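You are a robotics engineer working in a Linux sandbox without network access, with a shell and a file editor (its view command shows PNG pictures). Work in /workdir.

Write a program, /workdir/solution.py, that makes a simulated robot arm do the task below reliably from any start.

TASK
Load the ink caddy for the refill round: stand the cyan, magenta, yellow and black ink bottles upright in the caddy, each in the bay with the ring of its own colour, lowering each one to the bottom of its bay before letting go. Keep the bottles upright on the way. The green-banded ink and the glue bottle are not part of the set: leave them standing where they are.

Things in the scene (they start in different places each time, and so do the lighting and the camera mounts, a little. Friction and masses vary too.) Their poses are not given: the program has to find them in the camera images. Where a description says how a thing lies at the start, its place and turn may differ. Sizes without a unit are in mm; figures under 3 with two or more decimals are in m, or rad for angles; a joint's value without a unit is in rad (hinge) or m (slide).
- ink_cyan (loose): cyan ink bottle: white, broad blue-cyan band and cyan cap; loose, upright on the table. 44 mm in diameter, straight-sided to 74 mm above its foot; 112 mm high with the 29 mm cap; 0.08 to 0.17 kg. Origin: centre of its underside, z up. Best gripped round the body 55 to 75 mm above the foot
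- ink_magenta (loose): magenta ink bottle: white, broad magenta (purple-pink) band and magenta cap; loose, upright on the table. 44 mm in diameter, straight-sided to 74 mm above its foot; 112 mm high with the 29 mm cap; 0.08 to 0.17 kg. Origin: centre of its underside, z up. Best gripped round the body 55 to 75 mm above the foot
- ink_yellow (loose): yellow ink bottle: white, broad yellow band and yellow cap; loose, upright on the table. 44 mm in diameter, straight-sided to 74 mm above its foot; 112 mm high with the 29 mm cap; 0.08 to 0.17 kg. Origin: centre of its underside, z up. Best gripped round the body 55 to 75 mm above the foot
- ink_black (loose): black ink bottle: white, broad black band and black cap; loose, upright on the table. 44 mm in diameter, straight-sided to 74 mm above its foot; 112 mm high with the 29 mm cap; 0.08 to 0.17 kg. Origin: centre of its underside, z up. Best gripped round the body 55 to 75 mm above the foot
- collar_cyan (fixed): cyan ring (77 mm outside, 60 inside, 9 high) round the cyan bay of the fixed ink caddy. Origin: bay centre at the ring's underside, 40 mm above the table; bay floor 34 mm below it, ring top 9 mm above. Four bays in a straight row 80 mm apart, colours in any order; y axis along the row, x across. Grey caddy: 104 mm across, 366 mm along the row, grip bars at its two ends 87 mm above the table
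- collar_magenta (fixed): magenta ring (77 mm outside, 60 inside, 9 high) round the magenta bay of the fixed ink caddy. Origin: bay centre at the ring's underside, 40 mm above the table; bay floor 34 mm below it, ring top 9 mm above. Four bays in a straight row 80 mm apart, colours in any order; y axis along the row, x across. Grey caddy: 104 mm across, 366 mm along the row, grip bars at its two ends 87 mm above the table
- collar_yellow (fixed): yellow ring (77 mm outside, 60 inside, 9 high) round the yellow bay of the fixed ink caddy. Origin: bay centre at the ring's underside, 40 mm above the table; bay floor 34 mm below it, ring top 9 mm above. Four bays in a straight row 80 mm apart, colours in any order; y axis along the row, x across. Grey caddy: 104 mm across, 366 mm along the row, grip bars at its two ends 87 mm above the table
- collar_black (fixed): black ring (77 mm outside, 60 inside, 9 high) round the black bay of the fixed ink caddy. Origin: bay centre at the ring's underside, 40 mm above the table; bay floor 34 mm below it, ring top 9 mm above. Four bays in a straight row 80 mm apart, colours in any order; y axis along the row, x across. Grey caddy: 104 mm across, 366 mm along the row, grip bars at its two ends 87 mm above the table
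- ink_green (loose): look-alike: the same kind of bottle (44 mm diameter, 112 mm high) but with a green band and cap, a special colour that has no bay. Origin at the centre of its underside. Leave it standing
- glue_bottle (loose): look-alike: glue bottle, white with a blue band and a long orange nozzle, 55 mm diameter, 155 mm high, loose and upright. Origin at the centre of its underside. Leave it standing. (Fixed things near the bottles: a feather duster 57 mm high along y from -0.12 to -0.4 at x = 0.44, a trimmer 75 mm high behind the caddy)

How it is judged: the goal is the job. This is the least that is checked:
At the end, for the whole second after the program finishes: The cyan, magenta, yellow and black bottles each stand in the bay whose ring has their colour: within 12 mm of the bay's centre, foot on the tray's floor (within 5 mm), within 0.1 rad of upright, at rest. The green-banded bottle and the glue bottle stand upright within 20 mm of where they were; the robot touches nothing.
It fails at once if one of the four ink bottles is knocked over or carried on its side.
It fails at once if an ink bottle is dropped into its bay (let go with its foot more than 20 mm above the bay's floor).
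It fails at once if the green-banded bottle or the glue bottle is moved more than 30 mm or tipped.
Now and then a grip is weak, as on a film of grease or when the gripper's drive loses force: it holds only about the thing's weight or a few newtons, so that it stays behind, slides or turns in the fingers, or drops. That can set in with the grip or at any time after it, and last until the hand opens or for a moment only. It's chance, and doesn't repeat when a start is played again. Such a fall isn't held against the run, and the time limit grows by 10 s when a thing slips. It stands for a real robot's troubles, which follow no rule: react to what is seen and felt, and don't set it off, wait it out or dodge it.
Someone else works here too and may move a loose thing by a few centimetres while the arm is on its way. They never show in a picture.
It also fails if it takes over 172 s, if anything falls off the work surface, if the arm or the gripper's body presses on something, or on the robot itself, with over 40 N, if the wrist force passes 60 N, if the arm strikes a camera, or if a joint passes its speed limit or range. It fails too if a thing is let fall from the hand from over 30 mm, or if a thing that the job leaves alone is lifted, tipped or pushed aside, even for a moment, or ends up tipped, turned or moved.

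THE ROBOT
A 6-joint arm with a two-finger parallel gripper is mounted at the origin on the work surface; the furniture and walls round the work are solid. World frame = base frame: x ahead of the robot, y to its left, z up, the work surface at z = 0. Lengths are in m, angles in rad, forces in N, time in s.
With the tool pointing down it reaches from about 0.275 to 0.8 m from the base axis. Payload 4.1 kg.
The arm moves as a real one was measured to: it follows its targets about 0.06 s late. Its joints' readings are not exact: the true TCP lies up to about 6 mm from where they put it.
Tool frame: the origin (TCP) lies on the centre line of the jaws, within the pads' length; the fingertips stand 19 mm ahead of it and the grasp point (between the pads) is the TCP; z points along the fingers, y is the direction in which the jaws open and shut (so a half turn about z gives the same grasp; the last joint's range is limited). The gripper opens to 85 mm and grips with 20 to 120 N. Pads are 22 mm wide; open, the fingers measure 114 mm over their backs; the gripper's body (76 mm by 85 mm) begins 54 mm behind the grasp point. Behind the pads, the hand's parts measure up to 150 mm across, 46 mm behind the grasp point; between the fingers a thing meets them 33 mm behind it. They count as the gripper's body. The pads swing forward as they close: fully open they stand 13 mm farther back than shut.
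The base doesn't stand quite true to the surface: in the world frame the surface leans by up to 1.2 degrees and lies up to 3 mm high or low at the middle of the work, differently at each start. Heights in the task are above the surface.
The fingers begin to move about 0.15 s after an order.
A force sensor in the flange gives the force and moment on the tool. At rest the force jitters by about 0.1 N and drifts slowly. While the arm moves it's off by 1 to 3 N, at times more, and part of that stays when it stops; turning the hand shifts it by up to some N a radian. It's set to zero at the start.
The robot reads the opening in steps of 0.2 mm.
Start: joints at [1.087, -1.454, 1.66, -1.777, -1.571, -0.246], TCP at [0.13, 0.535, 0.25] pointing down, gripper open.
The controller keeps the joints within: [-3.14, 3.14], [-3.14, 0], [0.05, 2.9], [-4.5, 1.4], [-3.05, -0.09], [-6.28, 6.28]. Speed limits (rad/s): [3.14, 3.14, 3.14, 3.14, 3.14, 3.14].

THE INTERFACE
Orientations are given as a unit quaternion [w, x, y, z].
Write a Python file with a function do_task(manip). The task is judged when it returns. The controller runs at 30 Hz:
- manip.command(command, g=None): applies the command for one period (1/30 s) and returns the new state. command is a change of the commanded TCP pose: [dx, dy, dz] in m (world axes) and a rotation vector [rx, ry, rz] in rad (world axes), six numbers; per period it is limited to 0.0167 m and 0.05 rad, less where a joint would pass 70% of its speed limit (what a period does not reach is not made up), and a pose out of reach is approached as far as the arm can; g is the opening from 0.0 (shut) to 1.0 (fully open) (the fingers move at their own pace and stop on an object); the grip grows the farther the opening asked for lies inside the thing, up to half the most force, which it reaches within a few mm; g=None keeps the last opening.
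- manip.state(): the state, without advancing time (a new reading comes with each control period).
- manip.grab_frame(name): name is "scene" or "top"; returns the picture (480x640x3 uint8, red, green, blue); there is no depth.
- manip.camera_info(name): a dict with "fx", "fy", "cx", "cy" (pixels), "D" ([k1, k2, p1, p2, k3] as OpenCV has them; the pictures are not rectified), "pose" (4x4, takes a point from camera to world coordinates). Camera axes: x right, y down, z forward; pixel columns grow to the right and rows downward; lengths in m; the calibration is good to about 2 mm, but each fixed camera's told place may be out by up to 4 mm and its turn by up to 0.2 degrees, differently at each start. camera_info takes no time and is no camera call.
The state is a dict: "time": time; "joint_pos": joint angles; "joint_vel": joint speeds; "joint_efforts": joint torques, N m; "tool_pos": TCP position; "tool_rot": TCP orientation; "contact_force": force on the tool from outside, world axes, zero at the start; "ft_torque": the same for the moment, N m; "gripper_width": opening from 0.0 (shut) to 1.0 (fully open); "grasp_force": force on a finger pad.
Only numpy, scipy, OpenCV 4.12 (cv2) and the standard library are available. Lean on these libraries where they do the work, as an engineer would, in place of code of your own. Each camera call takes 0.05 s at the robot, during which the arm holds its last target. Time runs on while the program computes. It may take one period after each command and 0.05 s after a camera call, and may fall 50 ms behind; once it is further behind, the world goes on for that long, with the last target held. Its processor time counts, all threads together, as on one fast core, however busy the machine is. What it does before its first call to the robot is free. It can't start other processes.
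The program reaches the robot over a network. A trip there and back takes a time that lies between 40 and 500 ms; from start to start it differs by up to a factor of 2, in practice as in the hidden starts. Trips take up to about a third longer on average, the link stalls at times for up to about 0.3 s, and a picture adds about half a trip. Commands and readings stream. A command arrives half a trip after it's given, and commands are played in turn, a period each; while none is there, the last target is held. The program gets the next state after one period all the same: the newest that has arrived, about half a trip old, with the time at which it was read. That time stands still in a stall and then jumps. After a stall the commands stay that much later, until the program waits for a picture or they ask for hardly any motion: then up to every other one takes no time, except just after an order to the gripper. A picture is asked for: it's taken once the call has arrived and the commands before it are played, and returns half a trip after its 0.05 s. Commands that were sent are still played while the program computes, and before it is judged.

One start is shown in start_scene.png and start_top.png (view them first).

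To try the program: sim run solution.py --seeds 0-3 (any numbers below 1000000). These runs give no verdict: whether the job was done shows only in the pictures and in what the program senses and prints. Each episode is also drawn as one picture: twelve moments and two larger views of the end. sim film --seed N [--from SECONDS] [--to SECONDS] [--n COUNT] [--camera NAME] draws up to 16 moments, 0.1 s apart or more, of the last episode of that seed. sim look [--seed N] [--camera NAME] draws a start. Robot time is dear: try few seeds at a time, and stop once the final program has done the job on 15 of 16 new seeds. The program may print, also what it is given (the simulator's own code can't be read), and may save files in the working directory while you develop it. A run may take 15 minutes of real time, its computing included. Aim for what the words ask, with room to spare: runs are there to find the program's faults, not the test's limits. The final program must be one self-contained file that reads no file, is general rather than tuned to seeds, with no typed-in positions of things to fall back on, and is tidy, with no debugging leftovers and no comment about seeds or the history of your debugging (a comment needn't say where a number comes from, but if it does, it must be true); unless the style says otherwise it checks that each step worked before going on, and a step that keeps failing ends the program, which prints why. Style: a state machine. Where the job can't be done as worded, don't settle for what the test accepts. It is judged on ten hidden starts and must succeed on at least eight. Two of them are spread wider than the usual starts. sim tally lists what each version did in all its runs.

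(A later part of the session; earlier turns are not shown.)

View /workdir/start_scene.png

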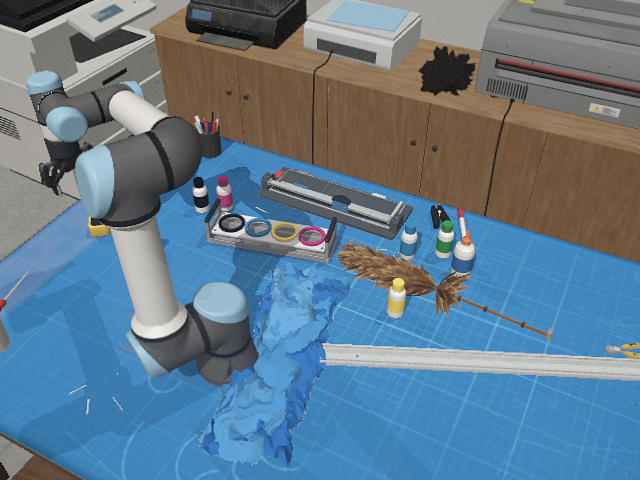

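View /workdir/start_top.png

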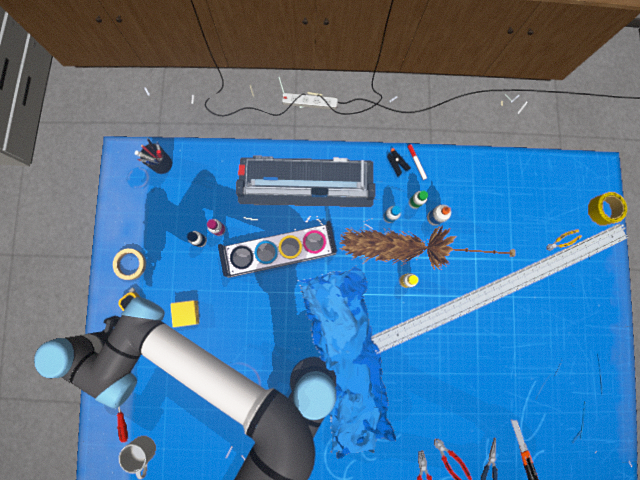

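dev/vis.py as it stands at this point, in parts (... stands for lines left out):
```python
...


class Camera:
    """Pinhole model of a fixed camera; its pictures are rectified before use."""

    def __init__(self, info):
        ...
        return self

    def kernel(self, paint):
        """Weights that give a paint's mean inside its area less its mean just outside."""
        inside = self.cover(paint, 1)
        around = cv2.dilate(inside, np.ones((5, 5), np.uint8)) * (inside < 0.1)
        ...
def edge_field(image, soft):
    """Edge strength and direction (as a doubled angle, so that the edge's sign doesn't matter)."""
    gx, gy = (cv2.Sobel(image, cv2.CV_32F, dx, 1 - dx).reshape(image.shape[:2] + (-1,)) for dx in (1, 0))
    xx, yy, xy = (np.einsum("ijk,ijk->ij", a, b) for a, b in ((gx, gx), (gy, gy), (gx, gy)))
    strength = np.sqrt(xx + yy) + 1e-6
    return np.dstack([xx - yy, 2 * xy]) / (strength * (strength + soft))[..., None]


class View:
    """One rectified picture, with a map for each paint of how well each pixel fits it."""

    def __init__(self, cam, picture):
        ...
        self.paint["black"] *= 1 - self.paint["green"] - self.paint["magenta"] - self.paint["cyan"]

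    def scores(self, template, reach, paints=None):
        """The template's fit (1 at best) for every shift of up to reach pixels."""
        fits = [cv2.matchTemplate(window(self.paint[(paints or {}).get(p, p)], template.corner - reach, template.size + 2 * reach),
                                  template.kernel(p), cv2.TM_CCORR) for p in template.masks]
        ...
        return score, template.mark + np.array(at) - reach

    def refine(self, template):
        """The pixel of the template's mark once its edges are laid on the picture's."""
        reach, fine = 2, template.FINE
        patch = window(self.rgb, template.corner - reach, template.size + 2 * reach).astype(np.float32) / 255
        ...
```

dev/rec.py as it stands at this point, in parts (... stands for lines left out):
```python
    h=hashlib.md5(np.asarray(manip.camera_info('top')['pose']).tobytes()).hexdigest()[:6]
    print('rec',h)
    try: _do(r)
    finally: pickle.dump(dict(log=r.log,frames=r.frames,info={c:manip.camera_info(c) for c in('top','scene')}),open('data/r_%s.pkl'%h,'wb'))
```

```bash
cd /workdir; cat > solution.py <<'E'
"""Load the ink caddy: stand the four process inks in the bays with rings of their colours.

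Things are found by matching drawn models against the pictures of the two fixed cameras.
A state machine (class Job) then takes one bottle at a time through
APPROACH, GRASP, LIFT, CARRY, ALIGN, LOWER and RELEASE, checking each step by sight or touch.
"""
import itertools
from collections import Counter
from enum import Enum, auto

import cv2
import numpy as np
from scipy.optimize import least_squares
from scipy.spatial.transform import Rotation

cv2.setNumThreads(1)

INKS = ("cyan", "magenta", "yellow", "black")
BOTTLES = INKS + ("green", "glue")

# Outlines, foot first, in mm: (height, radius, paint of the piece that ends there).
INK_OUTLINE = ((0, 19, None), (3, 22, "white"), (19.5, 22, "white"), (63.5, 22, "own"), (74, 22, "white"),
               (84, 19, "white"), (90, 12, "white"), (91, 14.5, "own"), (112, 14.5, "own"))
GLUE_OUTLINE = ((0, 26, None), (3, 27.5, "white"), (25, 27.5, "white"), (73, 27.5, "blue"),
                (87, 27.5, "white"), (100, 22, "white"), (109, 12, "white"), (123, 12, "orange"),
                (130, 5, "orange"), (155, 2, "orange"))
# Paints: hue and its tolerance, in degrees.
HUES = {"magenta": (328, 20), "yellow": (53, 14), "green": (135, 35), "orange": (21, 12),
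        "cyan": (199, 8), "blue": (214, 8)}

# The caddy. All lengths from here on are in m, and heights are above the table.
RING_OUTER, RING_INNER, RING_BOTTOM, RING_TOP = 0.0385, 0.030, 0.040, 0.049
BAY_PITCH, BAY_FLOOR = 0.080, 0.006
CADDY_LENGTH, CADDY_WIDTH, CADDY_HEIGHT = 0.366, 0.104, 0.087
IN_BAY = 0.011              # a bottle this near a bay's centre is in that bay

# Seeing.
MARK_HEIGHT = 0.05          # a thing is tracked by its mark: the point of its axis at this height
SEEN, GLIMPSED = 0.48, 0.33  # scores that suffice to find a thing, and to confirm it where expected
MOVED = 0.004               # smaller shifts are taken for measuring error

# The hand.
FULL_OPENING, NARROW_OPENING = 0.085, 0.064
BODY_WIDTHS = (0.039, 0.047)  # openings that show a bottle held round its body
EMPTY_WIDTH = 0.020
GRIP_HEIGHT = 0.085         # TCP above the foot: the pads hold the body from about 55 mm up
BODY_SLIP, CAP_SLIP = 0.02, 0.06  # how far a bottle can slide and be held by its body, or its cap
REACH = (0.29, 0.79)

# Moving.
PERIOD = 1 / 30
TRAVEL_HEIGHT = 0.21        # of the empty hand's TCP: the fingertips clear the glue bottle
CARRY_CLEARANCE = 0.03
ALIGN_HEIGHT = 0.085        # of the foot, while the bottle is lined up over its bay
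CREEP_LEAD = 0.0011         # target ahead of the last reading: bounds the force however slow the link
TOUCH_FORCE, BUMP_FORCE = 2.5, 10.0
MAX_TRIES = 4

UP = np.array([0.0, 0.0, 1.0])
CIRCLE = np.array([(np.cos(a), np.sin(a)) for a in np.linspace(0, 2 * np.pi, 28, endpoint=False)])


class Failure(Exception):
    """The job can't go on."""


def unit(v):
    return v / np.linalg.norm(v)


def gap(a, b):
    """Distance as seen from above."""
    return np.linalg.norm((a - b)[..., :2], axis=-1)


def ramp(x, zero, one):
    return np.clip((x - zero) / (one - zero), 0, 1).astype(np.float32)


def outline(name):
    return GLUE_OUTLINE if name == "glue" else INK_OUTLINE


def radius(name):
    return 1e-3 * max(r for _, r, _ in outline(name))


def tallness(name):
    return 1e-3 * outline(name)[-1][0]


# ---------------------------------------------------------------------------------- seeing

class Camera:
    """Pinhole model of a fixed camera; its pictures are rectified before use."""

    def __init__(self, info):
        self.K = np.array([[info["fx"], 0, info["cx"]], [0, info["fy"], info["cy"]], [0, 0, 1.0]])
        pose = np.asarray(info["pose"], float)
        self.R, self.pos = pose[:3, :3], pose[:3, 3]
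        self.maps = cv2.initUndistortRectifyMap(self.K, np.asarray(info["D"], float), None, self.K,
                                                (640, 480), cv2.CV_32FC1)

    def project(self, points):
        p = (points - self.pos) @ self.R @ self.K.T
        return p[..., :2] / p[..., 2:]

    def on_plane(self, pixel, point, normal):
        """Where the pixel's line of sight meets a plane."""
        ray = self.R @ np.linalg.solve(self.K, [pixel[0], pixel[1], 1.0])
        return self.pos + ray * ((point - self.pos) @ normal) / (ray @ normal)


class Table:
    """The work surface: a plane near z = 0."""

    def __init__(self, middle=(0, 0), height=0.0, slope=(0, 0)):
        self.up = unit(np.array([-slope[0], -slope[1], 1.0]))
        self.origin = np.array([middle[0], middle[1], height])

    def point(self, xy):
        xy = np.asarray(xy, float)
        z = self.origin[2] - (xy - self.origin[:2]) @ self.up[:2] / self.up[2]
        return np.concatenate([xy, np.asarray(z)[..., None]], axis=-1)

    def height(self, point):
        return (point - self.origin) @ self.up

    def above(self, point, height):
        """The point at this height straight above or below the given one."""
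        return point + (height - self.height(point)) * self.up

    def under_mark(self, cam, pixel, height=0.0):
        """The origin, known to be at this height, of an upright thing whose mark is at the pixel."""
        mark = cam.on_plane(pixel, self.above(self.origin, height + MARK_HEIGHT), self.up)
        return mark - MARK_HEIGHT * self.up


class Template:
    """A thing as a camera would see it: a finely drawn mask for each of its paints."""
    DRAW, BORDER = 6, 3

    def __init__(self, mark, pixels):
        self.mark = mark
        self.corner = np.floor(pixels.min(0)).astype(int) - self.BORDER
        self.size = np.ceil(pixels.max(0)).astype(int) + self.BORDER + 1 - self.corner
        self.masks = {}
        self.visible = np.ones(self.size[::-1] * self.DRAW, bool)

    @classmethod
    def bottle(cls, cam, name, foot, axis):
        side = unit(np.cross(axis, cam.pos - foot))
        circle = CIRCLE @ np.array([side, np.cross(axis, side)])
        rims = [cam.project(foot + 1e-3 * (h * axis + r * circle)) for h, r, _ in outline(name)]
        pieces = [(paint, np.vstack(rims[i:i + 2])) for i, (_, _, paint) in enumerate(outline(name)[1:])]
        self = cls(cam.project(foot + MARK_HEIGHT * axis), np.vstack(rims))
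        self.masks = {paint: ~self.visible for paint, _ in pieces}
        for paint, pixels in pieces if axis @ (cam.pos - foot) > 0 else pieces[::-1]:
            piece = self.hull(pixels)
            self.masks = {p: mask | piece if p == paint else mask & ~piece for p, mask in self.masks.items()}
        return self

    @classmethod
    def ring(cls, cam, _name, base, axis):
        def rim(r, height):
            return cam.project(base + height * axis + r * CIRCLE @ np.eye(2, 3))

        outside = np.vstack([rim(RING_OUTER, RING_BOTTOM), rim(RING_OUTER, RING_TOP)])
        self = cls(cam.project(base + MARK_HEIGHT * axis), outside)
        hole = self.hull(rim(RING_INNER, RING_BOTTOM)) & self.hull(rim(RING_INNER, RING_TOP))
        self.masks["own"] = self.hull(outside) & ~hole
        return self

    def hull(self, pixels):
        fixed = np.round(((pixels - self.corner + 0.5) * self.DRAW - 0.5) * 16).astype(np.int32)
        blank = np.zeros(self.visible.shape, np.uint8)
        return cv2.fillConvexPoly(blank, cv2.convexHull(fixed), 1, cv2.LINE_8, 4).view(bool)

    def cover(self, mask, scale=1):
        """The share of each pixel that the mask covers, at scale times the picture's resolution."""
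        return cv2.resize(mask.astype(np.float32), tuple(self.size * scale), interpolation=cv2.INTER_AREA)

    def kernel(self, paint):
        """Weights that give a paint's mean inside its area less its mean just outside."""
        area, visible = self.cover(self.masks[paint]), self.cover(self.visible)
        inside = area ** 3 * visible
        around = cv2.dilate(area, np.ones((5, 5), np.uint8)) * (area < 0.1) * visible
        return inside / (inside.sum() + 1e-6) - around / (around.sum() + 1e-6)

    def window(self, image, reach):
        """The part of an image under the template, with reach more pixels all round."""
        size = self.size + 2 * reach
        return cv2.getRectSubPix(image, size.tolist(), (self.corner + (self.size - 1) / 2).tolist())


def edge_field(image, saturation):
    """Edge strength and direction, as a doubled angle so that the sign of an edge doesn't matter."""
    gx, gy = cv2.Sobel(image, cv2.CV_32F, 1, 0), cv2.Sobel(image, cv2.CV_32F, 0, 1)
    xx, yy, xy = (np.einsum("ijk,ijk->ij", a, b) for a, b in ((gx, gx), (gy, gy), (gx, gy)))
    strength = np.sqrt(xx + yy) + 1e-6
    return np.dstack([xx - yy, 2 * xy]) / (strength * (strength + saturation))[..., None]


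class View:
    """One rectified picture, with a map for each paint of how well each pixel fits it."""

    def __init__(self, cam, picture):
        self.cam = cam
        self.rgb = cv2.remap(picture, *cam.maps, cv2.INTER_CUBIC)
        self.hsv = cv2.cvtColor(self.rgb, cv2.COLOR_RGB2HSV_FULL)
        hue, sat, val = cv2.split(self.hsv)
        level = np.arange(256.0)
        vivid = cv2.LUT(sat, ramp(level, 50, 95)) * cv2.LUT(val, ramp(level, 40, 70))
        self.paint = {"white": cv2.LUT(sat, ramp(level, 95, 50)) * cv2.LUT(val, ramp(level, 80, 120))}
        for name, (centre, tolerance) in HUES.items():
            off = np.abs((level * 360 / 256 - centre + 180) % 360 - 180)
            self.paint[name] = vivid * cv2.LUT(hue, ramp(off, 1.4 * tolerance, 0.6 * tolerance))
        inky = self.paint["green"] + self.paint["magenta"] + self.paint["cyan"]
        self.paint["black"] = cv2.LUT(val, ramp(level, 120, 80)) * (1 - inky)

    def scores(self, template, name, reach):
        """The template's fit (1 at best) for every shift of up to reach pixels."""
        first, *rest = (cv2.matchTemplate(template.window(self.paint[name if p == "own" else p], reach),
                                          template.kernel(p), cv2.TM_CCORR) for p in template.masks)
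        return np.sqrt(np.maximum(first, 0) * np.maximum(np.mean(rest or [first], axis=0), 0))

    def scores_at(self, template, name, marks, slack):
        """The template's fit with its mark at each of a grid of points, give or take slack pixels."""
        shifts = self.cam.project(marks) - template.mark
        reach = int(np.abs(shifts).max()) + slack + 1
        scores = cv2.dilate(self.scores(template, name, reach), np.ones((2 * slack + 1,) * 2, np.uint8))
        return cv2.remap(scores, (shifts + reach).astype(np.float32), None, cv2.INTER_LINEAR)

    def refine(self, template):
        """The pixel of the template's mark once its edges are laid on the picture's."""
        reach, fine = 2, 3
        patch = template.window(self.rgb, reach).astype(np.float32) / 255
        seen = edge_field(cv2.resize(patch, None, fx=fine, fy=fine, interpolation=cv2.INTER_CUBIC), 1.0)
        areas = [template.cover(mask, fine) for mask in template.masks.values()]
        drawn = edge_field(cv2.GaussianBlur(np.dstack(areas + [sum(areas)]), (0, 0), 1.3), 10.0)
        fit = cv2.matchTemplate(seen, drawn * template.cover(template.visible, fine)[..., None], cv2.TM_CCORR)
        x, y = cv2.minMaxLoc(fit[1:-1, 1:-1])[3]
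        peak = np.array([x + 1.0, y + 1.0])
        for i, (a, b, c) in enumerate((fit[y + 1, x:x + 3], fit[y:y + 3, x + 1])):
            peak[i] += np.clip(0.5 * (c - a) / max(2 * b - a - c, 1e-6), -1, 1)
        return template.mark + peak / fine - reach

    def sight(self, table, draw, name, origin, reach):
        """Look for an upright thing within reach pixels of where it should be: (score, mark's pixel)."""
        template = draw(self.cam, name, origin, table.up)
        _, score, _, peak = cv2.minMaxLoc(self.scores(template, name, reach))
        origin = table.under_mark(self.cam, template.mark + peak - reach, table.height(origin))
        return score, self.refine(draw(self.cam, name, origin, table.up))


def tiles():
    """Square patches that cover the arm's reach: (centre, grid of points)."""
    size = 0.1
    steps = np.linspace(-size / 2, size / 2, 41)
    for centre in itertools.product(np.arange(0.15, 0.9, size), np.arange(-0.75, 0.8, size)):
        if REACH[0] - 0.07 < np.hypot(*centre) < REACH[1] + 0.13:
            yield centre, np.dstack(np.meshgrid(steps, steps)) + centre


def search_standing(views, table, name):
    """Where on the table an upright bottle fits all the pictures best: (score, foot)."""
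    found = []
    for centre, grid in tiles():
        feet = table.point(grid)
        fit = np.mean([view.scores_at(Template.bottle(view.cam, name, table.point(centre), table.up), name,
                                      feet + MARK_HEIGHT * table.up, 2) for view in views], axis=0)
        found.append((fit.max(), feet.reshape(-1, 3)[fit.argmax()]))
    return max(found, key=lambda f: f[0])


def search_bays(view, table):
    """The row of four rings that fits the top picture best: (score, table point under each ring)."""
    reach = 170
    ring = Template.ring(view.cam, None, table.point((np.mean(REACH), 0.0)), table.up)
    scores = {name: view.scores(ring, name, reach) for name in INKS}
    peaks = {name: table.under_mark(view.cam, ring.mark + cv2.minMaxLoc(s)[3] - reach)
             for name, s in scores.items()}
    found = [(0.0, {})]
    for order in itertools.permutations(INKS):
        for i, j in itertools.combinations(range(4), 2):
            a, b = peaks[order[i]], peaks[order[j]]
            if abs(gap(a, b) - (j - i) * BAY_PITCH) < 0.012:
                row = {name: (a + b) / 2 + (k - (i + j) / 2) * BAY_PITCH * unit(b - a)
                       for k, name in enumerate(order)}
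                fits = [view.scores_at(ring, name, (p + MARK_HEIGHT * table.up)[None, None], 1)
                        for name, p in row.items()]
                found.append((np.min(fits), row))
    return max(found, key=lambda f: f[0])


def calibrate(views, guesses):
    """Fit the table, the cameras' mounting errors and the places of things to both pictures at once.

    guesses maps (draw, name) to a point. Corrects the cameras; returns the table and the places.
    """
    sightings = [(key, view.cam, *view.sight(Table(), *key, point, 7))
                 for key, point in guesses.items() for view in views]
    start = np.array([point[:2] for point in guesses.values()])
    told = [(view.cam, view.cam.R, view.cam.pos) for view in views]
    spread = np.r_[0.002, 0.012, 0.012, np.tile(np.repeat([0.0016, 0.002], 3), len(views))]

    def apply(x):
        errors = x[:len(spread)] * spread
        for (cam, R, pos), (turn, shift) in zip(told, errors[3:].reshape(-1, 2, 3)):
            cam.R, cam.pos = Rotation.from_rotvec(turn).as_matrix() @ R, pos + shift
        table = Table(start.mean(0), errors[0], errors[1:3])
        return table, dict(zip(guesses, table.point(x[len(spread):].reshape(-1, 2))))

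    def residuals(x):
        table, places = apply(x)
        misses = [cam.project(places[key] + MARK_HEIGHT * table.up) - pixel
                  for key, cam, score, pixel in sightings if score > SEEN]
        return np.r_[np.ravel(misses) / 0.25, x[:len(spread)], x[len(spread):] - start.ravel()]

    return apply(least_squares(residuals, np.r_[np.zeros(len(spread)), start.ravel()],
                               loss="soft_l1", f_scale=2.0, x_scale="jac", max_nfev=20).x)


def find_clutter(view, table, feet):
    """Points of whatever, bottles aside, differs in colour from the table in the top picture."""
    hue, sat, _ = cv2.split(view.hsv)
    spots = view.cam.project(table.point([centre for centre, _ in tiles()])).astype(int)
    x, y = np.clip(spots, 0, (639, 479)).T
    odd = (np.abs(hue - np.median(hue[y, x])) > 12) | (sat < 0.55 * np.median(sat[y, x]))
    odd = odd.astype(np.uint8)
    for name, foot in feet.items():
        rim = foot + (radius(name) + 0.005) * CIRCLE @ np.eye(2, 3)
        pixels = view.cam.project(np.vstack([rim, rim + tallness(name) * table.up]))
        cv2.fillConvexPoly(odd, cv2.convexHull(np.round(pixels).astype(np.int32)), 0)
    odd = cv2.morphologyEx(odd, cv2.MORPH_OPEN, np.ones((3, 3), np.uint8))
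    points = table.point(np.vstack([grid[::2, ::2] for _, grid in tiles()]))
    pixels = view.cam.project(points + MARK_HEIGHT * table.up).astype(np.float32)
    return points[cv2.remap(odd, pixels, None, cv2.INTER_NEAREST) > 0]


class World:
    """What is known of the table, the caddy and the bottles."""

    def __init__(self, views):
        score, row = search_bays(views[0], Table())
        if score < 0.25:
            raise Failure("the caddy's four rings can't be found")
        guesses = {(Template.ring, name): point for name, point in row.items()}
        for name in BOTTLES:
            score, guesses[Template.bottle, name] = search_standing(views, Table(), name)
            if score < GLIMPSED:
                raise Failure(f"the {name} bottle can't be found")
        self.table, places = calibrate(views, guesses)
        self.feet = {name: places[Template.bottle, name] for name in BOTTLES}
        rings = np.array([places[Template.ring, name] for name in row])
        steps = np.arange(4) - 1.5
        middle, along = rings.mean(0), unit(steps @ rings)
        self.across = np.cross(along, self.table.up)
        self.bays = {name: middle + step * BAY_PITCH * along + BAY_FLOOR * self.table.up
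                     for name, step in zip(row, steps)}
        self.bars = np.array([middle + end * CADDY_LENGTH * along + side * CADDY_WIDTH * self.across
                              for end in (-0.5, 0.5) for side in np.linspace(-0.5, 0.5, 12)])
        self.clutter = find_clutter(views[0], self.table, self.feet)

    def loaded(self, name):
        return gap(self.feet[name], self.bays[name]) < IN_BAY

    def floor(self, point):
        """The height at which a bottle stands at this place."""
        return BAY_FLOOR if any(gap(point, bay) < RING_INNER for bay in self.bays.values()) else 0.0

    def near(self, name, distance):
        """The bottle and those that stand within this distance of it."""
        return {other for other, foot in self.feet.items() if gap(foot, self.feet[name]) < distance}

    def track(self, views, name):
        """Update a standing bottle's place from new pictures; False if they don't show it."""
        old, sightings = self.feet[name], []
        for view in views:
            score, pixel = view.sight(self.table, Template.bottle, name, old, 26)
            floor = self.floor(self.table.under_mark(view.cam, pixel))
            foot = self.table.under_mark(view.cam, pixel, floor)
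            if score > (GLIMPSED if gap(foot, old) < MOVED else SEEN):
                sightings.append((score, foot))
        if sightings:
            foot = max(sightings, key=lambda s: s[0])[1]
            if gap(foot, old) > MOVED:
                self.feet[name] = foot
        return bool(sightings)

    def plan_grasp(self, name):
        """The grasp that leaves the fingers most room: (room, direction of the jaws, opening)."""
        foot = self.feet[name]
        others = [other for other in self.feet if other != name]
        solid = np.vstack([[self.feet[other] for other in others], self.bars]) - foot
        radii = np.r_[[radius(other) for other in others], np.zeros(len(self.bars))]
        clutter = self.clutter[gap(self.clutter, foot) < 0.1] - foot
        plans = []
        for opening, turn in itertools.product((FULL_OPENING, NARROW_OPENING), np.radians(range(-90, 90, 5))):
            jaws = Rotation.from_rotvec(turn * self.table.up).apply(self.across)
            axes = np.array([np.cross(jaws, self.table.up), jaws]).T
            half = (0.016, opening / 2 + 0.02)
            room, clutter_room = (np.linalg.norm(np.maximum(np.abs(points @ axes) - half, 0), axis=1)
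                                  for points in (solid, clutter))
            room = np.min(room - radii, initial=0.025)
            merit = room + 0.8 * np.min(clutter_room, initial=0.015) + 0.6 * opening - 0.002 * abs(turn)
            plans.append((merit - 2e-5 * np.sum(clutter_room == 0), room, jaws, opening))
        return max(plans, key=lambda p: p[0])[1:]

    def plan_carry(self, name, start, goal):
        """A way that passes beside other bottles if it can: (height of the foot, outward bulge)."""
        plans = []
        for bulge in np.linspace(-0.15, 0.15, 13):
            way = arc(start, goal, np.linspace(0, 1, 60), bulge)
            reach = np.linalg.norm(way[:, :2], axis=1)
            if abs(bulge) < 0.01 or REACH[0] < reach.min() and reach.max() < REACH[1]:
                tops = [self.table.height(foot) + tallness(other) for other, foot in self.feet.items()
                        if other != name and gap(way, foot).min() < radius(name) + radius(other) + 0.025]
                plans.append((max(tops + [CADDY_HEIGHT]) + CARRY_CLEARANCE, bulge))
        return min(plans, key=lambda p: p[0] + 0.15 * abs(p[1]))


# ---------------------------------------------------------------------------------- moving

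def arc(start, goal, shares, bulge=0.0):
    """Points of a way that swings round the robot's base."""
    ends = np.array([(np.hypot(p[0], p[1]), np.arctan2(p[1], p[0]), p[2]) for p in (start, goal)])
    r, angle, z = (ends[0] + shares[:, None] * (ends[1] - ends[0])).T
    r = r + bulge * np.sin(np.pi * shares)
    return np.c_[r * np.cos(angle), r * np.sin(angle), z]


class Arm:
    """Streams smooth motions and keeps account of the commanded TCP pose."""

    def __init__(self, manip):
        self.manip = manip
        self.pos, self.rot = self.measured()

    def measured(self):
        state = self.manip.state()
        return np.array(state["tool_pos"], float), Rotation.from_quat(np.roll(state["tool_rot"], -1))

    def width(self):
        return self.manip.state()["gripper_width"] * FULL_OPENING

    def force(self):
        return np.array(self.manip.state()["contact_force"], float)

    def step(self, pos, rot, g=None):
        self.manip.command(np.r_[pos - self.pos, (rot * self.rot.inv()).as_rotvec()], g)
        self.pos, self.rot = pos, rot

    def hold(self, g=None):
        self.step(self.pos, self.rot, g)

    def steady_force(self):
        readings = []
        for _ in range(4):
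            self.hold()
            readings.append(self.force())
        return np.mean(readings, axis=0)

    def facing(self, fingers, jaws):
        """The orientation with these finger and jaw directions that needs least turning of the wrist."""
        wrist = self.manip.state()["joint_pos"][5]

        def cost(rot):
            turn = (self.rot.inv() * rot).as_rotvec()[2]
            return abs(turn) + 10 * max(abs(wrist + turn) - 3.0, 0)

        return min((Rotation.from_matrix(np.c_[np.cross(y, fingers), y, fingers]) for y in (jaws, -jaws)),
                   key=cost)

    def move(self, goal, rot=None, speed=0.2, bulge=None, stop=None):
        """Move straight, or round the base if a bulge is given. False if stop() cut the move short."""
        start, start_rot = self.pos, self.rot
        turn = np.zeros(3) if rot is None else (rot * start_rot.inv()).as_rotvec()

        def way(shares):
            return start + shares[:, None] * (goal - start) if bulge is None else arc(start, goal, shares, bulge)

        length = np.linalg.norm(np.diff(way(np.linspace(0, 1, 20)), axis=0), axis=1).sum()
        swing = abs(np.arctan2(goal[1], goal[0]) - np.arctan2(start[1], start[0]))
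        seconds = max(length / speed, np.sqrt(5 * length), swing + np.linalg.norm(turn), 0.2)
        shares = (1 - np.cos(np.linspace(0, np.pi, int(seconds / PERIOD) + 2)[1:])) / 2
        for share, pos in zip(shares, way(shares)):
            self.step(pos, Rotation.from_rotvec(share * turn) * start_rot)
            if stop and stop():
                return False
        return True

    def settle(self):
        """Wait for the arm to arrive. If it doesn't, go on from where it is and return False."""
        for _ in range(60):
            self.hold()
            pos, rot = self.measured()
            if np.linalg.norm(pos - self.pos) < 0.0006 and (rot * self.rot.inv()).magnitude() < 0.01:
                return True
        self.pos, self.rot = pos, rot
        return False

    def creep(self, direction, distance, stop):
        """Feel the way for up to this distance; True if something was touched."""
        start, rest = self.pos, self.steady_force()
        for _ in range(int((3 + distance / 0.001) / PERIOD)):
            reached = self.measured()[0]
            if np.linalg.norm(self.force() - rest) > TOUCH_FORCE:
                self.step(self.pos + ((reached - self.pos) @ direction) * direction, self.rot)
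                return True
            if (reached - start) @ direction > distance or stop():
                break
            advance = np.clip(CREEP_LEAD - (self.pos - reached) @ direction, 0, CREEP_LEAD / 6)
            self.step(self.pos + advance * direction, self.rot)
        return False

    def open(self, opening):
        for _ in range(90):
            self.hold(opening / FULL_OPENING)
            if abs(self.width() - opening) < 0.003:
                return
        raise Failure("the gripper doesn't open")

    def close(self):
        """Close the fingers until they stand still; returns the opening left."""
        widths = []
        for _ in range(75):
            self.hold(0.0)
            widths.append(self.width())
            firm = self.manip.state()["grasp_force"] > 30
            if widths[-1] < EMPTY_WIDTH or firm and len(widths) > 5 and np.ptp(widths[-5:]) < 0.0005:
                break
        return widths[-1]


# ---------------------------------------------------------------------------------- the job

class State(Enum):
    SURVEY = auto()
    CHOOSE = auto()
    APPROACH = auto()
    GRASP = auto()
    LIFT = auto()
    CARRY = auto()
    ALIGN = auto()
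    LOWER = auto()
    RELEASE = auto()
    RECOVER = auto()
    INSPECT = auto()
    DONE = auto()


class Grip:
    """How the bottle sits in the hand."""

    def __init__(self):
        self.hang = GRIP_HEIGHT     # of the foot below the TCP
        self.doubt = 0.0            # how much lower still the foot may be
        self.felt = False           # whether the hang was measured by touch
        self.offset = np.zeros(3)   # of the foot, as the cameras see it, beside the TCP
        self.by_cap = False


class Job:
    """The state machine: each State has a method of its name, which returns the next State."""

    def __init__(self, manip):
        self.manip = manip
        self.cams = {name: Camera(manip.camera_info(name)) for name in ("top", "scene")}
        self.arm = Arm(manip)
        self.home = self.arm.pos
        self.tries = Counter()
        self.world = self.table = self.ink = self.grip = None
        self.jaw_error = None       # of the hand at the caddy, across the row; learnt from each bottle

    def run(self):
        state = State.SURVEY
        while state is not State.DONE:
            state = getattr(self, state.name.lower())()

    def report(self, text):
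        print(f"{self.manip.state()['time']:6.1f} s  {text}")

    def retry(self, state, why):
        """Count a failed step and go to the state that mends it, unless it keeps failing."""
        self.tries[why] += 1
        if self.tries[why] >= MAX_TRIES:
            raise Failure(f"{why} ({MAX_TRIES} times)")
        self.report(why)
        return state

    def view(self, name):
        return View(self.cams[name], self.manip.grab_frame(name))

    def views(self):
        return [self.view(name) for name in self.cams]

    def observe(self):
        """Update the places of the standing bottles; returns the names of those that were seen."""
        views = self.views()
        return {name for name in BOTTLES if self.world.track(views, name)}

    def rise(self):
        if self.table.height(self.arm.pos) < TRAVEL_HEIGHT - 0.001:
            self.arm.move(self.table.above(self.arm.pos, TRAVEL_HEIGHT))

    def travel(self, point, rot=None):
        """Take the empty hand over everything to above a point."""
        self.rise()
        self.arm.move(self.table.above(point, TRAVEL_HEIGHT), rot, speed=0.29, bulge=0.0)

    def step_aside(self):
        """Swing the arm outward, so that the top camera sees what was under the hand."""
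        self.travel(Rotation.from_rotvec(np.copysign(0.4, self.arm.pos[1]) * UP).apply(self.arm.pos))
        self.arm.settle()

    def slipped(self):
        return self.arm.width() < (EMPTY_WIDTH if self.grip.by_cap else BODY_WIDTHS[0])

    def after_slip(self):
        self.arm.settle()
        if self.arm.close() < EMPTY_WIDTH:
            return self.retry(State.RECOVER, f"the {self.ink} bottle slipped out of the hand")
        self.grip.by_cap, self.grip.felt, self.grip.hang = True, False, GRIP_HEIGHT + CAP_SLIP
        return self.retry(State.CARRY, f"the {self.ink} bottle slid down to its cap")

    def held_foot(self):
        return self.arm.pos + self.grip.offset - self.grip.hang * self.table.up

    def move_foot(self, point, height, **how):
        """Bring the held bottle's foot to a height above a point; False if it slips on the way."""
        goal = self.arm.pos + self.table.above(point, height) - self.held_foot()
        return self.arm.move(goal, stop=self.slipped, **how)

    def sight_held(self):
        """The pixel of the held bottle's mark in the scene camera, or None if it isn't seen."""
        cam, hand = self.cams["scene"], self.arm.rot
        near = np.sign(hand.apply([0, 1, 0]) @ (cam.pos - self.arm.pos))
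        tips = 0.034 - self.grip.hang
        finger = hand.apply(list(itertools.product((-0.017, 0.017), (near * 0.02, near * 0.04), (tips, -0.2))))

        def draw(cam, name, foot, axis):
            template = Template.bottle(cam, name, foot, axis)
            template.visible = ~template.hull(cam.project(foot + finger))
            return template

        reach = 16 if self.grip.by_cap else 9
        score, pixel = self.view("scene").sight(self.table, draw, self.ink, self.held_foot(), reach)
        return pixel if score > GLIMPSED else None

    def sag(self, pixel, expected):
        """How far below the expected point the held foot is, given that the jaws keep it centred."""
        mark = self.cams["scene"].on_plane(pixel, expected, self.world.across)
        return self.table.height(expected) + MARK_HEIGHT - self.table.height(mark)

    # States

    def survey(self):
        try:
            self.world = World(self.views())
        except Failure as why:
            state = self.retry(State.SURVEY, str(why))
            self.arm.move(Rotation.from_rotvec(0.25 * UP).apply(self.arm.pos), bulge=0.0)
            self.arm.settle()
            return state
        self.table = self.world.table
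        return State.CHOOSE

    def choose(self):
        """Take the bottle with most room round it, and of equals the nearest."""
        world = self.world
        left = [name for name in INKS if not world.loaded(name)]
        if not left:
            return State.INSPECT
        self.ink = max(left, key=lambda n: world.plan_grasp(n)[0] - 0.01 * gap(world.feet[n], self.arm.pos))
        return State.APPROACH

    def approach(self):
        """Hover over the bottle, and check that it and its neighbours still stand where they did."""
        world, arm, ink = self.world, self.arm, self.ink
        before, neighbours = dict(world.feet), world.near(ink, 0.13)
        room, jaws, opening = world.plan_grasp(ink)
        arm.hold(opening / FULL_OPENING)
        self.travel(before[ink], arm.facing(-self.table.up, jaws))
        if not arm.settle():
            return self.retry(State.APPROACH, f"the arm didn't reach the {ink} bottle")
        seen = self.observe()
        if not neighbours <= seen:
            self.step_aside()
            seen |= self.observe()
        if ink not in seen:
            return self.retry(State.RECOVER, f"the {ink} bottle is no longer where it was")
        if any(gap(world.feet[name], before[name]) > MOVED for name in world.near(ink, 0.13)):
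            return self.retry(State.APPROACH, f"the {ink} bottle or one beside it was moved")
        if room < 0.002:
            return self.retry(State.CHOOSE, f"the fingers have no room round the {ink} bottle")
        arm.open(opening)
        self.travel(before[ink])
        return State.GRASP

    def grasp(self):
        """Go down in two stages, with a look after each, and close the fingers."""
        world, arm, ink = self.world, self.arm, self.ink
        foot, rest = world.feet[ink], arm.force()
        for height, speed in ((tallness(ink) + 0.035, 0.15), (GRIP_HEIGHT, 0.06)):
            if not (arm.move(foot + height * self.table.up, speed=speed,
                             stop=lambda: np.linalg.norm(arm.force() - rest) > BUMP_FORCE) and arm.settle()):
                return self.retry(State.RECOVER, f"the hand met something on its way down to the {ink} bottle")
            world.track([self.view("scene")], ink)
            if gap(world.feet[ink], foot) > 2 * MOVED:
                return self.retry(State.APPROACH, f"the {ink} bottle was moved under the hand")
        if not BODY_WIDTHS[0] < arm.close() < BODY_WIDTHS[1]:
            return self.retry(State.RECOVER, f"the fingers didn't close on the {ink} bottle's body")
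        self.grip = Grip()
        return State.LIFT

    def lift(self):
        """Lift a little, and see that the bottle comes along before taking it any higher."""
        cam, start, rise = self.cams["scene"], self.arm.pos, 0.014 * self.table.up
        before = self.sight_held()
        self.arm.move(start + rise, speed=0.03)
        self.arm.settle()
        after = self.sight_held()
        expected = cam.project(start + rise) - cam.project(start)
        lagging = before is not None and after is not None and (after - before) @ expected < expected @ expected / 2
        if lagging or self.slipped():
            self.arm.open(NARROW_OPENING)
            return self.retry(State.APPROACH, f"the {self.ink} bottle stayed behind")
        return State.CARRY

    def carry(self):
        start, bay = self.held_foot(), self.world.bays[self.ink]
        height, bulge = self.world.plan_carry(self.ink, start, bay)
        rot = self.arm.facing(-self.table.up, self.world.across)
        if not (self.move_foot(start, height) and self.move_foot(bay, height, rot=rot, speed=0.25, bulge=bulge)):
            return self.after_slip()
        return State.ALIGN

    def align(self):
        """Measure where the bottle hangs, in the same camera that measured the rings."""
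        grip, across = self.grip, self.world.across
        self.move_foot(self.world.bays[self.ink], ALIGN_HEIGHT)
        if not self.arm.settle():
            return self.retry(State.CARRY, f"the arm didn't reach the {self.ink} bay")
        pixel = self.sight_held()
        if self.slipped():
            return self.after_slip()
        centred = self.held_foot() + ((self.jaw_error or 0.0) - grip.offset @ across) * across
        grip.doubt = 0.009 if self.jaw_error is None and not grip.felt else 0.005
        if pixel is None:
            self.report(f"the {self.ink} bottle is hidden over its bay: lowering by touch")
            if not grip.felt:
                grip.offset, grip.doubt = grip.offset + centred - self.held_foot(), BODY_SLIP + 0.005
            return State.LOWER
        if not grip.felt:
            sag = self.sag(pixel, centred)
            if sag > grip.doubt or grip.by_cap:
                self.report(f"the {self.ink} bottle hangs {1e3 * (grip.hang + sag - GRIP_HEIGHT):.0f} mm low")
                grip.hang += sag
            else:
                grip.doubt += max(sag, 0.0)
        foot = self.held_foot()
        grip.offset += self.table.under_mark(self.cams["scene"], pixel, self.table.height(foot)) - foot
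        return State.LOWER

    def lower(self):
        """Lower the bottle to the bay's floor, creeping wherever its foot could meet something."""
        arm, grip, bay, down = self.arm, self.grip, self.world.bays[self.ink], -self.table.up
        self.move_foot(bay, RING_TOP + grip.doubt, speed=0.06)
        arm.settle()
        touched = arm.creep(down, grip.doubt + 0.004, self.slipped)
        if not touched and not self.slipped():
            pixel = self.sight_held()
            if pixel is not None and abs(self.sag(pixel, self.held_foot())) < 0.003:
                self.move_foot(bay, BAY_FLOOR + grip.doubt, speed=0.06)
                arm.settle()
            left = self.table.height(self.held_foot()) - BAY_FLOOR
            touched = arm.creep(down, left + (CAP_SLIP if grip.by_cap else BODY_SLIP), self.slipped)
        if self.slipped():
            return self.after_slip()
        if not touched:
            return self.retry(State.ALIGN, f"the floor of the {self.ink} bay wasn't felt")
        if self.table.height(self.held_foot()) > (BAY_FLOOR + RING_TOP) / 2:
            grip.hang, grip.felt = self.table.height(arm.pos) - RING_TOP, True
            return self.retry(State.ALIGN, f"the {self.ink} bottle met the ring")
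        return State.RELEASE

    def release(self):
        """Let go of the seated bottle, draw back and see that it stands in its bay."""
        world, ink = self.world, self.ink
        self.arm.open(NARROW_OPENING)
        hand = self.arm.pos
        self.rise()
        self.arm.settle()
        world.feet[ink] = world.bays[ink]
        view = self.view("scene")
        score, pixel = view.sight(self.table, Template.bottle, ink, world.bays[ink], 6)
        if score > SEEN:
            world.feet[ink] = self.table.under_mark(view.cam, pixel, BAY_FLOOR)
        else:
            self.step_aside()
            if ink not in self.observe():
                return self.retry(State.RECOVER, f"the {ink} bottle isn't seen in its bay")
        if not world.loaded(ink):
            return self.retry(State.RECOVER, f"the {ink} bottle doesn't stand in its bay")
        if score > SEEN:
            self.jaw_error = (world.feet[ink] - hand) @ world.across
        self.report(f"{ink} is in its bay, {1e3 * gap(world.feet[ink], world.bays[ink]):.1f} mm off centre")
        return State.CHOOSE

    def recover(self):
        """Clear the view and search the whole table for the bottle that went astray."""
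        self.arm.open(max(NARROW_OPENING, min(self.arm.width(), FULL_OPENING)))
        self.travel(self.home)
        self.arm.settle()
        views = self.views()
        for name in BOTTLES:
            if name == self.ink:
                self.world.feet[name] = search_standing(views, self.table, name)[1]
            if not self.world.track(views, name) and name == self.ink:
                return self.retry(State.RECOVER, f"the {name} bottle isn't standing anywhere in sight")
        return State.CHOOSE

    def inspect(self):
        """With the arm out of the way, see that all four bottles stand in their bays."""
        last = min(self.world.bays.values(), key=lambda bay: bay[1])
        self.travel(Rotation.from_rotvec(-0.4 * UP).apply(last))
        self.arm.settle()
        seen = self.observe()
        for self.ink in INKS:
            if self.ink not in seen or not self.world.loaded(self.ink):
                return self.retry(State.RECOVER, f"the {self.ink} bottle isn't seen in its bay")
        self.report("the caddy is loaded")
        return State.DONE


def do_task(manip):
    job = Job(manip)
    try:
        job.run()
    except Failure as why:
        job.report(f"stopped: {why}")
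E
cat > dev/trace.py <<'E'

_sight=View.sight
_TR=[]
def _s(self,table,draw,name,origin,reach):
    r=_sight(self,table,draw,name,origin,reach)
    f=table.under_mark(self.cam,r[1],table.height(origin))
    if reach!=7:_TR.append('%s%s %.2f(%.1f,%.1f)'%(name[:2],'T' if self.cam.pos[0]>0 else 'S',r[0],*(1e3*(f-origin)[:2])))
    return r
View.sight=_s
_sag=Job.sag
def _sg(self,p,e):
    r=_sag(self,p,e);_TR.append('sag %.1f'%(r*1e3));return r
Job.sag=_sg
_LINES=[]
def _run(self):
    state=State.SURVEY
    while state is not State.DONE:
        n=state.name; _TR.clear()
        try: state=getattr(self,n.lower())()
        finally:
            x=''
            if n=='LOWER': x='foot %.1f doubt %.1f'%(1e3*self.table.height(self.held_foot()),1e3*self.grip.doubt)
            if n=='RELEASE': x='jaw %.1f'%(1e3*(self.jaw_error or 0))
            if n=='CHOOSE': x=str(self.world.feet[self.ink].round(3))+' room %.3f %s %.3f'%(lambda r,j,o:(r,j.round(2),o))(*self.world.plan_grasp(self.ink))
            _LINES.append('%6.1f %s %s %s %s'%(self.manip.state()['time'],n,self.ink,x,' '.join(_TR)))
Job.run=_run
E
sed -i "s/dict(log=r.log,/dict(lines=globals().get('_LINES'),log=r.log,/" dev/rec.py
cat > dev/go.sh <<'E'
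#!/bin/bash
# usage: go.sh seeds [injection file]
cd /workdir; cat solution.py dev/trace.py $2 dev/rec.py > dev/run.py; sim run dev/run.py --seeds $1 | tee dev/last.txt
E
cat > dev/lines.py <<'E'
import sys,pickle
for h in sys.argv[1:]:
    print('==',h);print('\n'.join(pickle.load(open('data/r_%s.pkl'%h,'rb'))['lines']))
E
chmod +x dev/go.sh; time dev/go.sh 0-1; python3 dev/lines.py $(awk '/rec /{print $2}' dev/last.txt)
```

```text
seed 0: ran (110.62 s, 1.32 s of it while the program computed)
  peaks (forces smoothed over 0.04 s; joint_speed as a share of its limit): {'wrist_N': 18.48, 'joint_speed': 0.45}
  printed:
    rec 4428e0
      10.2 s  the magenta bottle stayed behind
      12.0 s  the magenta bottle or one beside it was moved
      32.4 s  magenta is in its bay, 1.7 mm off centre
      41.9 s  the black bottle stayed behind
      61.9 s  black is in its bay, 3.0 mm off centre
      84.1 s  cyan is in its bay, 1.4 mm off centre
     106.9 s  yellow is in its bay, 1.6 mm off centre
     109.1 s  the caddy is loaded
seed 1: ran (96.22 s, 1.49 s of it while the program computed)
  peaks (forces smoothed over 0.04 s; joint_speed as a share of its limit): {'wrist_N': 17.34, 'joint_speed': 0.47}
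  printed:
    rec 8bb8ea
      25.1 s  cyan is in its bay, 1.4 mm off centre
      47.4 s  yellow is in its bay, 2.0 mm off centre
      60.5 s  the magenta bottle hangs 5 mm low
      69.2 s  magenta is in its bay, 0.8 mm off centre
      92.1 s  black is in its bay, 2.4 mm off centre
      94.7 s  the caddy is loaded
seed 0 drawn, picture: /workdir/pics/film_15_0.png
seed 1 drawn, picture: /workdir/pics/film_15_1.png
2 run
== 4428e0
   1.7 SURVEY None  
   1.7 CHOOSE magenta [0.566 0.45  0.005] room 0.025 [-0.97  0.26  0.01] 0.085 
   4.5 APPROACH magenta  cyT 0.76(0.2,0.6) cyS 0.74(-1.0,-0.1) maT 0.48(-0.5,1.4) maS 0.92(-0.4,0.2) yeT 0.92(0.0,0.2) yeS 0.94(-0.2,0.1) blT 0.91(-0.3,0.0) blS 0.93(0.1,0.3) grT 0.91(-0.1,0.1) grS 0.84(0.2,0.5) glT 0.11(-17.0,86.5) glS 0.81(0.5,0.7)
   8.2 GRASP magenta  maS 0.92(-0.4,0.2) maS 0.89(-0.2,0.1)
  10.2 LIFT magenta  maS 0.92(6.9,-1.5) maS 0.93(-8.9,-14.1)
  12.0 APPROACH magenta  cyT 0.77(0.3,0.8) cyS 0.73(-1.0,-0.1) maT 0.28(7.8,-1.3) maS 0.94(7.0,-1.7) yeT 0.92(0.0,0.2) yeS 0.94(-0.2,0.1) blT 0.91(-0.2,0.1) blS 0.94(0.1,0.3) grT 0.91(-0.1,0.1) grS 0.84(0.2,0.5) glT 0.13(-12.5,79.8) glS 0.81(0.6,0.8)
  13.6 APPROACH magenta  cyT 0.77(0.3,0.6) cyS 0.74(-1.0,-0.2) maT 0.50(0.6,1.1) maS 0.94(0.0,-0.0) yeT 0.92(0.0,0.2) yeS 0.94(-0.2,0.1) blT 0.91(-0.3,0.0) blS 0.93(0.2,0.3) grT 0.91(-0.1,0.2) grS 0.84(0.2,0.5) glT 0.12(-13.7,81.9) glS 0.81(0.5,0.8)
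  17.2 GRASP magenta  maS 0.95(0.0,0.0) maS 0.93(0.2,-0.0)
  18.7 LIFT magenta  maS 0.94(6.9,-1.9) maS 0.91(5.9,-2.7)
  20.4 CARRY magenta  
  21.4 ALIGN magenta  maS 0.88(4.9,-1.9) sag -4.5
  30.4 LOWER magenta foot 5.6 doubt 9.0 maS 0.83(0.0,0.3) sag -0.0
  32.4 RELEASE magenta jaw -6.2 maS 0.74(1.3,1.1)
  32.4 CHOOSE black [ 0.542 -0.309 -0.005] room 0.025 [-0.7  -0.71 -0.01] 0.085 
  36.2 APPROACH black  cyT 0.34(0.1,1.5) cyS 0.68(-1.1,-0.2) maT 0.72(0.3,-0.3) maS 0.34(-0.2,0.6) yeT 0.41(0.6,0.7) yeS 0.95(-0.1,0.1) blT 0.39(80.1,-12.0) blS 0.93(0.1,0.3) grT 0.00(84.1,87.8) grS 0.84(0.3,0.4) glT 0.83(-0.4,0.1) glS 0.12(2.0,-63.9)
  39.9 GRASP black  blS 0.93(0.2,0.3) blS 0.79(0.4,0.3)
  41.9 LIFT black  blS 0.89(-1.1,-1.3) blS 0.89(-15.7,-5.4)
  43.9 APPROACH black  cyT 0.34(0.3,1.4) cyS 0.66(-1.0,0.0) maT 0.72(0.3,-0.3) maS 0.34(-0.3,0.7) yeT 0.41(0.6,0.6) yeS 0.95(-0.1,0.1) blT 0.39(80.6,-11.8) blS 0.90(-1.6,-1.5) grT 0.00(84.2,87.8) grS 0.84(0.3,0.4) glT 0.83(-0.4,0.2) glS 0.12(2.1,-64.0)
  47.7 GRASP black  blS 0.89(-1.6,-1.6) blS 0.78(-1.4,-1.6)
  49.2 LIFT black  blS 0.88(-0.9,-1.5) blS 0.87(-1.5,-1.4)
  51.8 CARRY black  
  52.9 ALIGN black  blS 0.74(7.4,3.9) sag -1.1
  59.9 LOWER black foot 4.3 doubt 5.0 blS 0.70(-0.4,0.2) sag 0.4
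  61.9 RELEASE black jaw -4.7 blS 0.66(-2.8,-1.3)
  61.9 CHOOSE cyan [ 0.622 -0.322 -0.006] room 0.025 [-0.97 -0.26  0.  ] 0.085 
  64.9 APPROACH cyan  cyT 0.41(0.7,1.2) cyS 0.79(-1.2,-0.0) maT 0.72(0.4,-0.4) maS 0.73(0.1,0.3) yeT 0.01(41.2,71.8) yeS 0.95(0.0,0.1) blT 0.56(-0.6,-0.2) blS 0.68(0.1,0.2) grT 0.91(0.1,0.2) grS 0.85(0.6,0.5) glT 0.83(-0.4,0.1) glS 0.29(1.1,1.3)
  68.7 GRASP cyan  cyS 0.73(-0.9,0.1) cyS 0.45(-1.2,-0.1)
  70.1 LIFT cyan  cyS 0.75(-2.4,-0.5) cyS 0.78(-3.1,-0.5)
  73.5 CARRY cyan  
  74.6 ALIGN cyan  cyS 0.71(7.1,5.2) sag -2.2
  82.1 LOWER cyan foot 3.3 doubt 5.0 cyS 0.65(-0.3,0.6) sag 0.3
  84.1 RELEASE cyan jaw -5.7 cyS 0.62(-1.4,-0.2)
  84.1 CHOOSE yellow [ 0.34  -0.364 -0.005] room 0.025 [-0.64 -0.77 -0.01] 0.085 
  87.9 APPROACH yellow  cyT 0.64(0.3,-1.0) cyS 0.17(84.0,-6.2) maT 0.72(0.3,-0.3) maS 0.12(-3.0,17.2) yeT 0.63(-0.1,0.5) yeS 0.95(0.0,0.2) blT 0.56(-0.6,-0.3) blS 0.68(0.1,0.2) grT 0.91(-0.1,0.2) grS 0.84(0.2,0.5) glT 0.83(-0.4,0.1) glS 0.29(-52.0,-81.5)
  91.6 GRASP yellow  yeS 0.94(0.1,0.2) yeS 0.85(0.1,0.0)
  93.3 LIFT yellow  yeS 0.91(-1.5,-2.4) yeS 0.90(-1.8,-2.2)
  97.2 CARRY yellow  
  98.3 ALIGN yellow  yeS 0.85(7.0,1.0) sag -1.2
 104.9 LOWER yellow foot 5.1 doubt 5.0 yeS 0.79(-0.4,0.4) sag 0.4
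 106.9 RELEASE yellow jaw -5.4 yeS 0.71(-1.6,-0.2)
 106.9 CHOOSE yellow [0.442 0.201 0.009] room 0.025 [-1.   -0.    0.01] 0.085 
 109.1 INSPECT black  cyT 0.64(0.3,-0.9) cyS 0.60(0.4,0.1) maT 0.72(0.3,-0.3) maS 0.66(0.2,-0.3) yeT 0.67(0.1,-0.8) yeS 0.72(0.1,-0.3) blT 0.56(-0.5,-0.2) blS 0.68(0.1,0.2) grT 0.91(-0.1,0.2) grS 0.84(0.2,0.5) glT 0.83(-0.4,0.1) glS 0.36(-0.4,0.5)
== 8bb8ea
   1.8 SURVEY None  
   1.8 CHOOSE cyan [ 0.513  0.294 -0.001] room 0.025 [-0.08  1.    0.  ] 0.085 
   5.3 APPROACH cyan  cyT 0.26(73.6,6.9) cyS 0.81(-0.8,-0.3) maT 0.91(0.1,0.1) maS 0.92(-1.0,-0.3) yeT 0.88(-0.4,-0.3) yeS 0.84(-0.4,0.1) blT 0.86(-0.5,-0.0) blS 0.94(-0.2,-0.1) grT 0.00(84.0,78.4) grS 0.54(-0.5,-0.3) glT 0.82(-0.7,0.4) glS 0.76(0.1,-0.2)
   8.9 GRASP cyan  cyS 0.80(-0.6,-0.2) cyS 0.82(-0.5,-0.1)
  10.5 LIFT cyan  cyS 0.84(-0.7,-0.9) cyS 0.86(-0.8,-1.4)
  12.7 CARRY cyan  
  13.8 ALIGN cyan  cyS 0.68(-1.8,-0.0) sag 1.4
  23.1 LOWER cyan foot 5.7 doubt 10.4 cyS 0.77(-0.3,0.3) sag 0.2
  25.1 RELEASE cyan jaw -0.6 cyS 0.66(0.8,1.2)
  25.1 CHOOSE yellow [ 0.607 -0.284 -0.002] room 0.025 [ 0.01  1.   -0.  ] 0.085 
  28.6 APPROACH yellow  cyT 0.71(1.2,1.3) cyS 0.68(-0.1,-0.2) maT 0.91(-0.2,0.4) maS 0.92(-1.1,-0.3) yeT 0.02(-65.2,-46.8) yeS 0.84(-0.4,0.1) blT 0.40(-0.2,0.4) blS 0.94(-0.2,-0.1) grT 0.85(-0.3,0.2) grS 0.00(70.5,155.4) glT 0.27(-1.0,0.3) glS 0.75(0.0,-0.1)
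  32.3 GRASP yellow  yeS 0.84(-0.4,0.1) yeS 0.84(-0.5,0.0)
  33.8 LIFT yellow  yeS 0.82(-0.1,-1.0) yeS 0.86(-1.0,-1.2)
  37.5 CARRY yellow  
  38.5 ALIGN yellow  yeS 0.91(3.8,0.1) sag -3.4
  45.4 LOWER yellow foot 5.0 doubt 5.0 yeS 0.83(-0.4,-0.0) sag 0.3
  47.4 RELEASE yellow jaw 1.7 yeS 0.73(-1.5,-1.3)
  47.4 CHOOSE magenta [ 0.536 -0.243 -0.001] room 0.024 [ 0.65  0.76 -0.01] 0.085 
  50.5 APPROACH magenta  cyT 0.72(1.2,1.3) cyS 0.68(0.0,-0.2) maT 0.00(-68.0,6.0) maS 0.91(-1.0,-0.3) yeT 0.66(-0.4,1.0) yeS 0.72(0.0,0.1) blT 0.18(-50.8,-29.4) blS 0.96(-0.3,-0.0) grT 0.85(-0.4,0.2) grS 0.19(0.9,2.0) glT 0.31(-1.0,0.8) glS 0.76(0.0,-0.2)
  54.2 GRASP magenta  maS 0.91(-1.0,-0.3) maS 0.79(-1.0,-0.4)
  55.7 LIFT magenta  maS 0.84(-2.2,-2.3) maS 0.91(-3.0,-2.2)
  59.4 CARRY magenta  
  60.5 ALIGN magenta  maS 0.82(-3.3,-5.3) sag 5.4
  67.2 LOWER magenta foot 3.9 doubt 5.0 maS 0.84(-1.2,-0.9) sag 1.2
  69.2 RELEASE magenta jaw 0.9 maS 0.75(-0.8,-0.1)
  69.2 CHOOSE black [ 0.542 -0.331 -0.001] room 0.025 [ 0.18  0.98 -0.  ] 0.085 
  73.0 APPROACH black  cyT 0.71(1.1,1.3) cyS 0.68(0.0,-0.2) maT 0.68(-0.0,0.8) maS 0.20(-6.8,12.4) yeT 0.65(-0.4,1.0) yeS 0.23(-43.6,-55.2) blT 0.15(36.5,22.2) blS 0.96(-0.2,0.0) grT 0.85(-0.3,0.2) grS 0.00(71.2,155.9) glT 0.80(-0.6,-0.0) glS 0.75(0.1,-0.0)
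  76.8 GRASP black  blS 0.96(-0.2,-0.0) blS 0.94(-0.0,0.0)
  78.3 LIFT black  blS 0.88(0.1,-0.9) blS 0.89(-0.6,-0.8)
  82.3 CARRY black  
  83.5 ALIGN black  blS 0.76(4.8,0.1) sag -2.9
  90.1 LOWER black foot 5.0 doubt 5.0 blS 0.80(-0.2,0.2) sag 0.1
  92.1 RELEASE black jaw 2.2 blS 0.72(-1.9,-1.4)
  92.1 CHOOSE black [0.346 0.375 0.009] room 0.025 [ 0.94  0.34 -0.02] 0.085 
  94.7 INSPECT black  cyT 0.70(1.1,1.4) cyS 0.67(0.0,-0.2) maT 0.68(-0.0,0.7) maS 0.75(-0.0,0.2) yeT 0.66(-0.4,1.0) yeS 0.75(0.0,0.0) blT 0.64(-0.1,1.6) blS 0.32(-0.4,1.0) grT 0.84(-0.3,0.2) grS 0.35(1.7,1.8) glT 0.82(-0.7,0.2) glS 0.77(0.0,-0.2)

real	2m20.115s
user	0m0.045s
sys	0m0.012s
```

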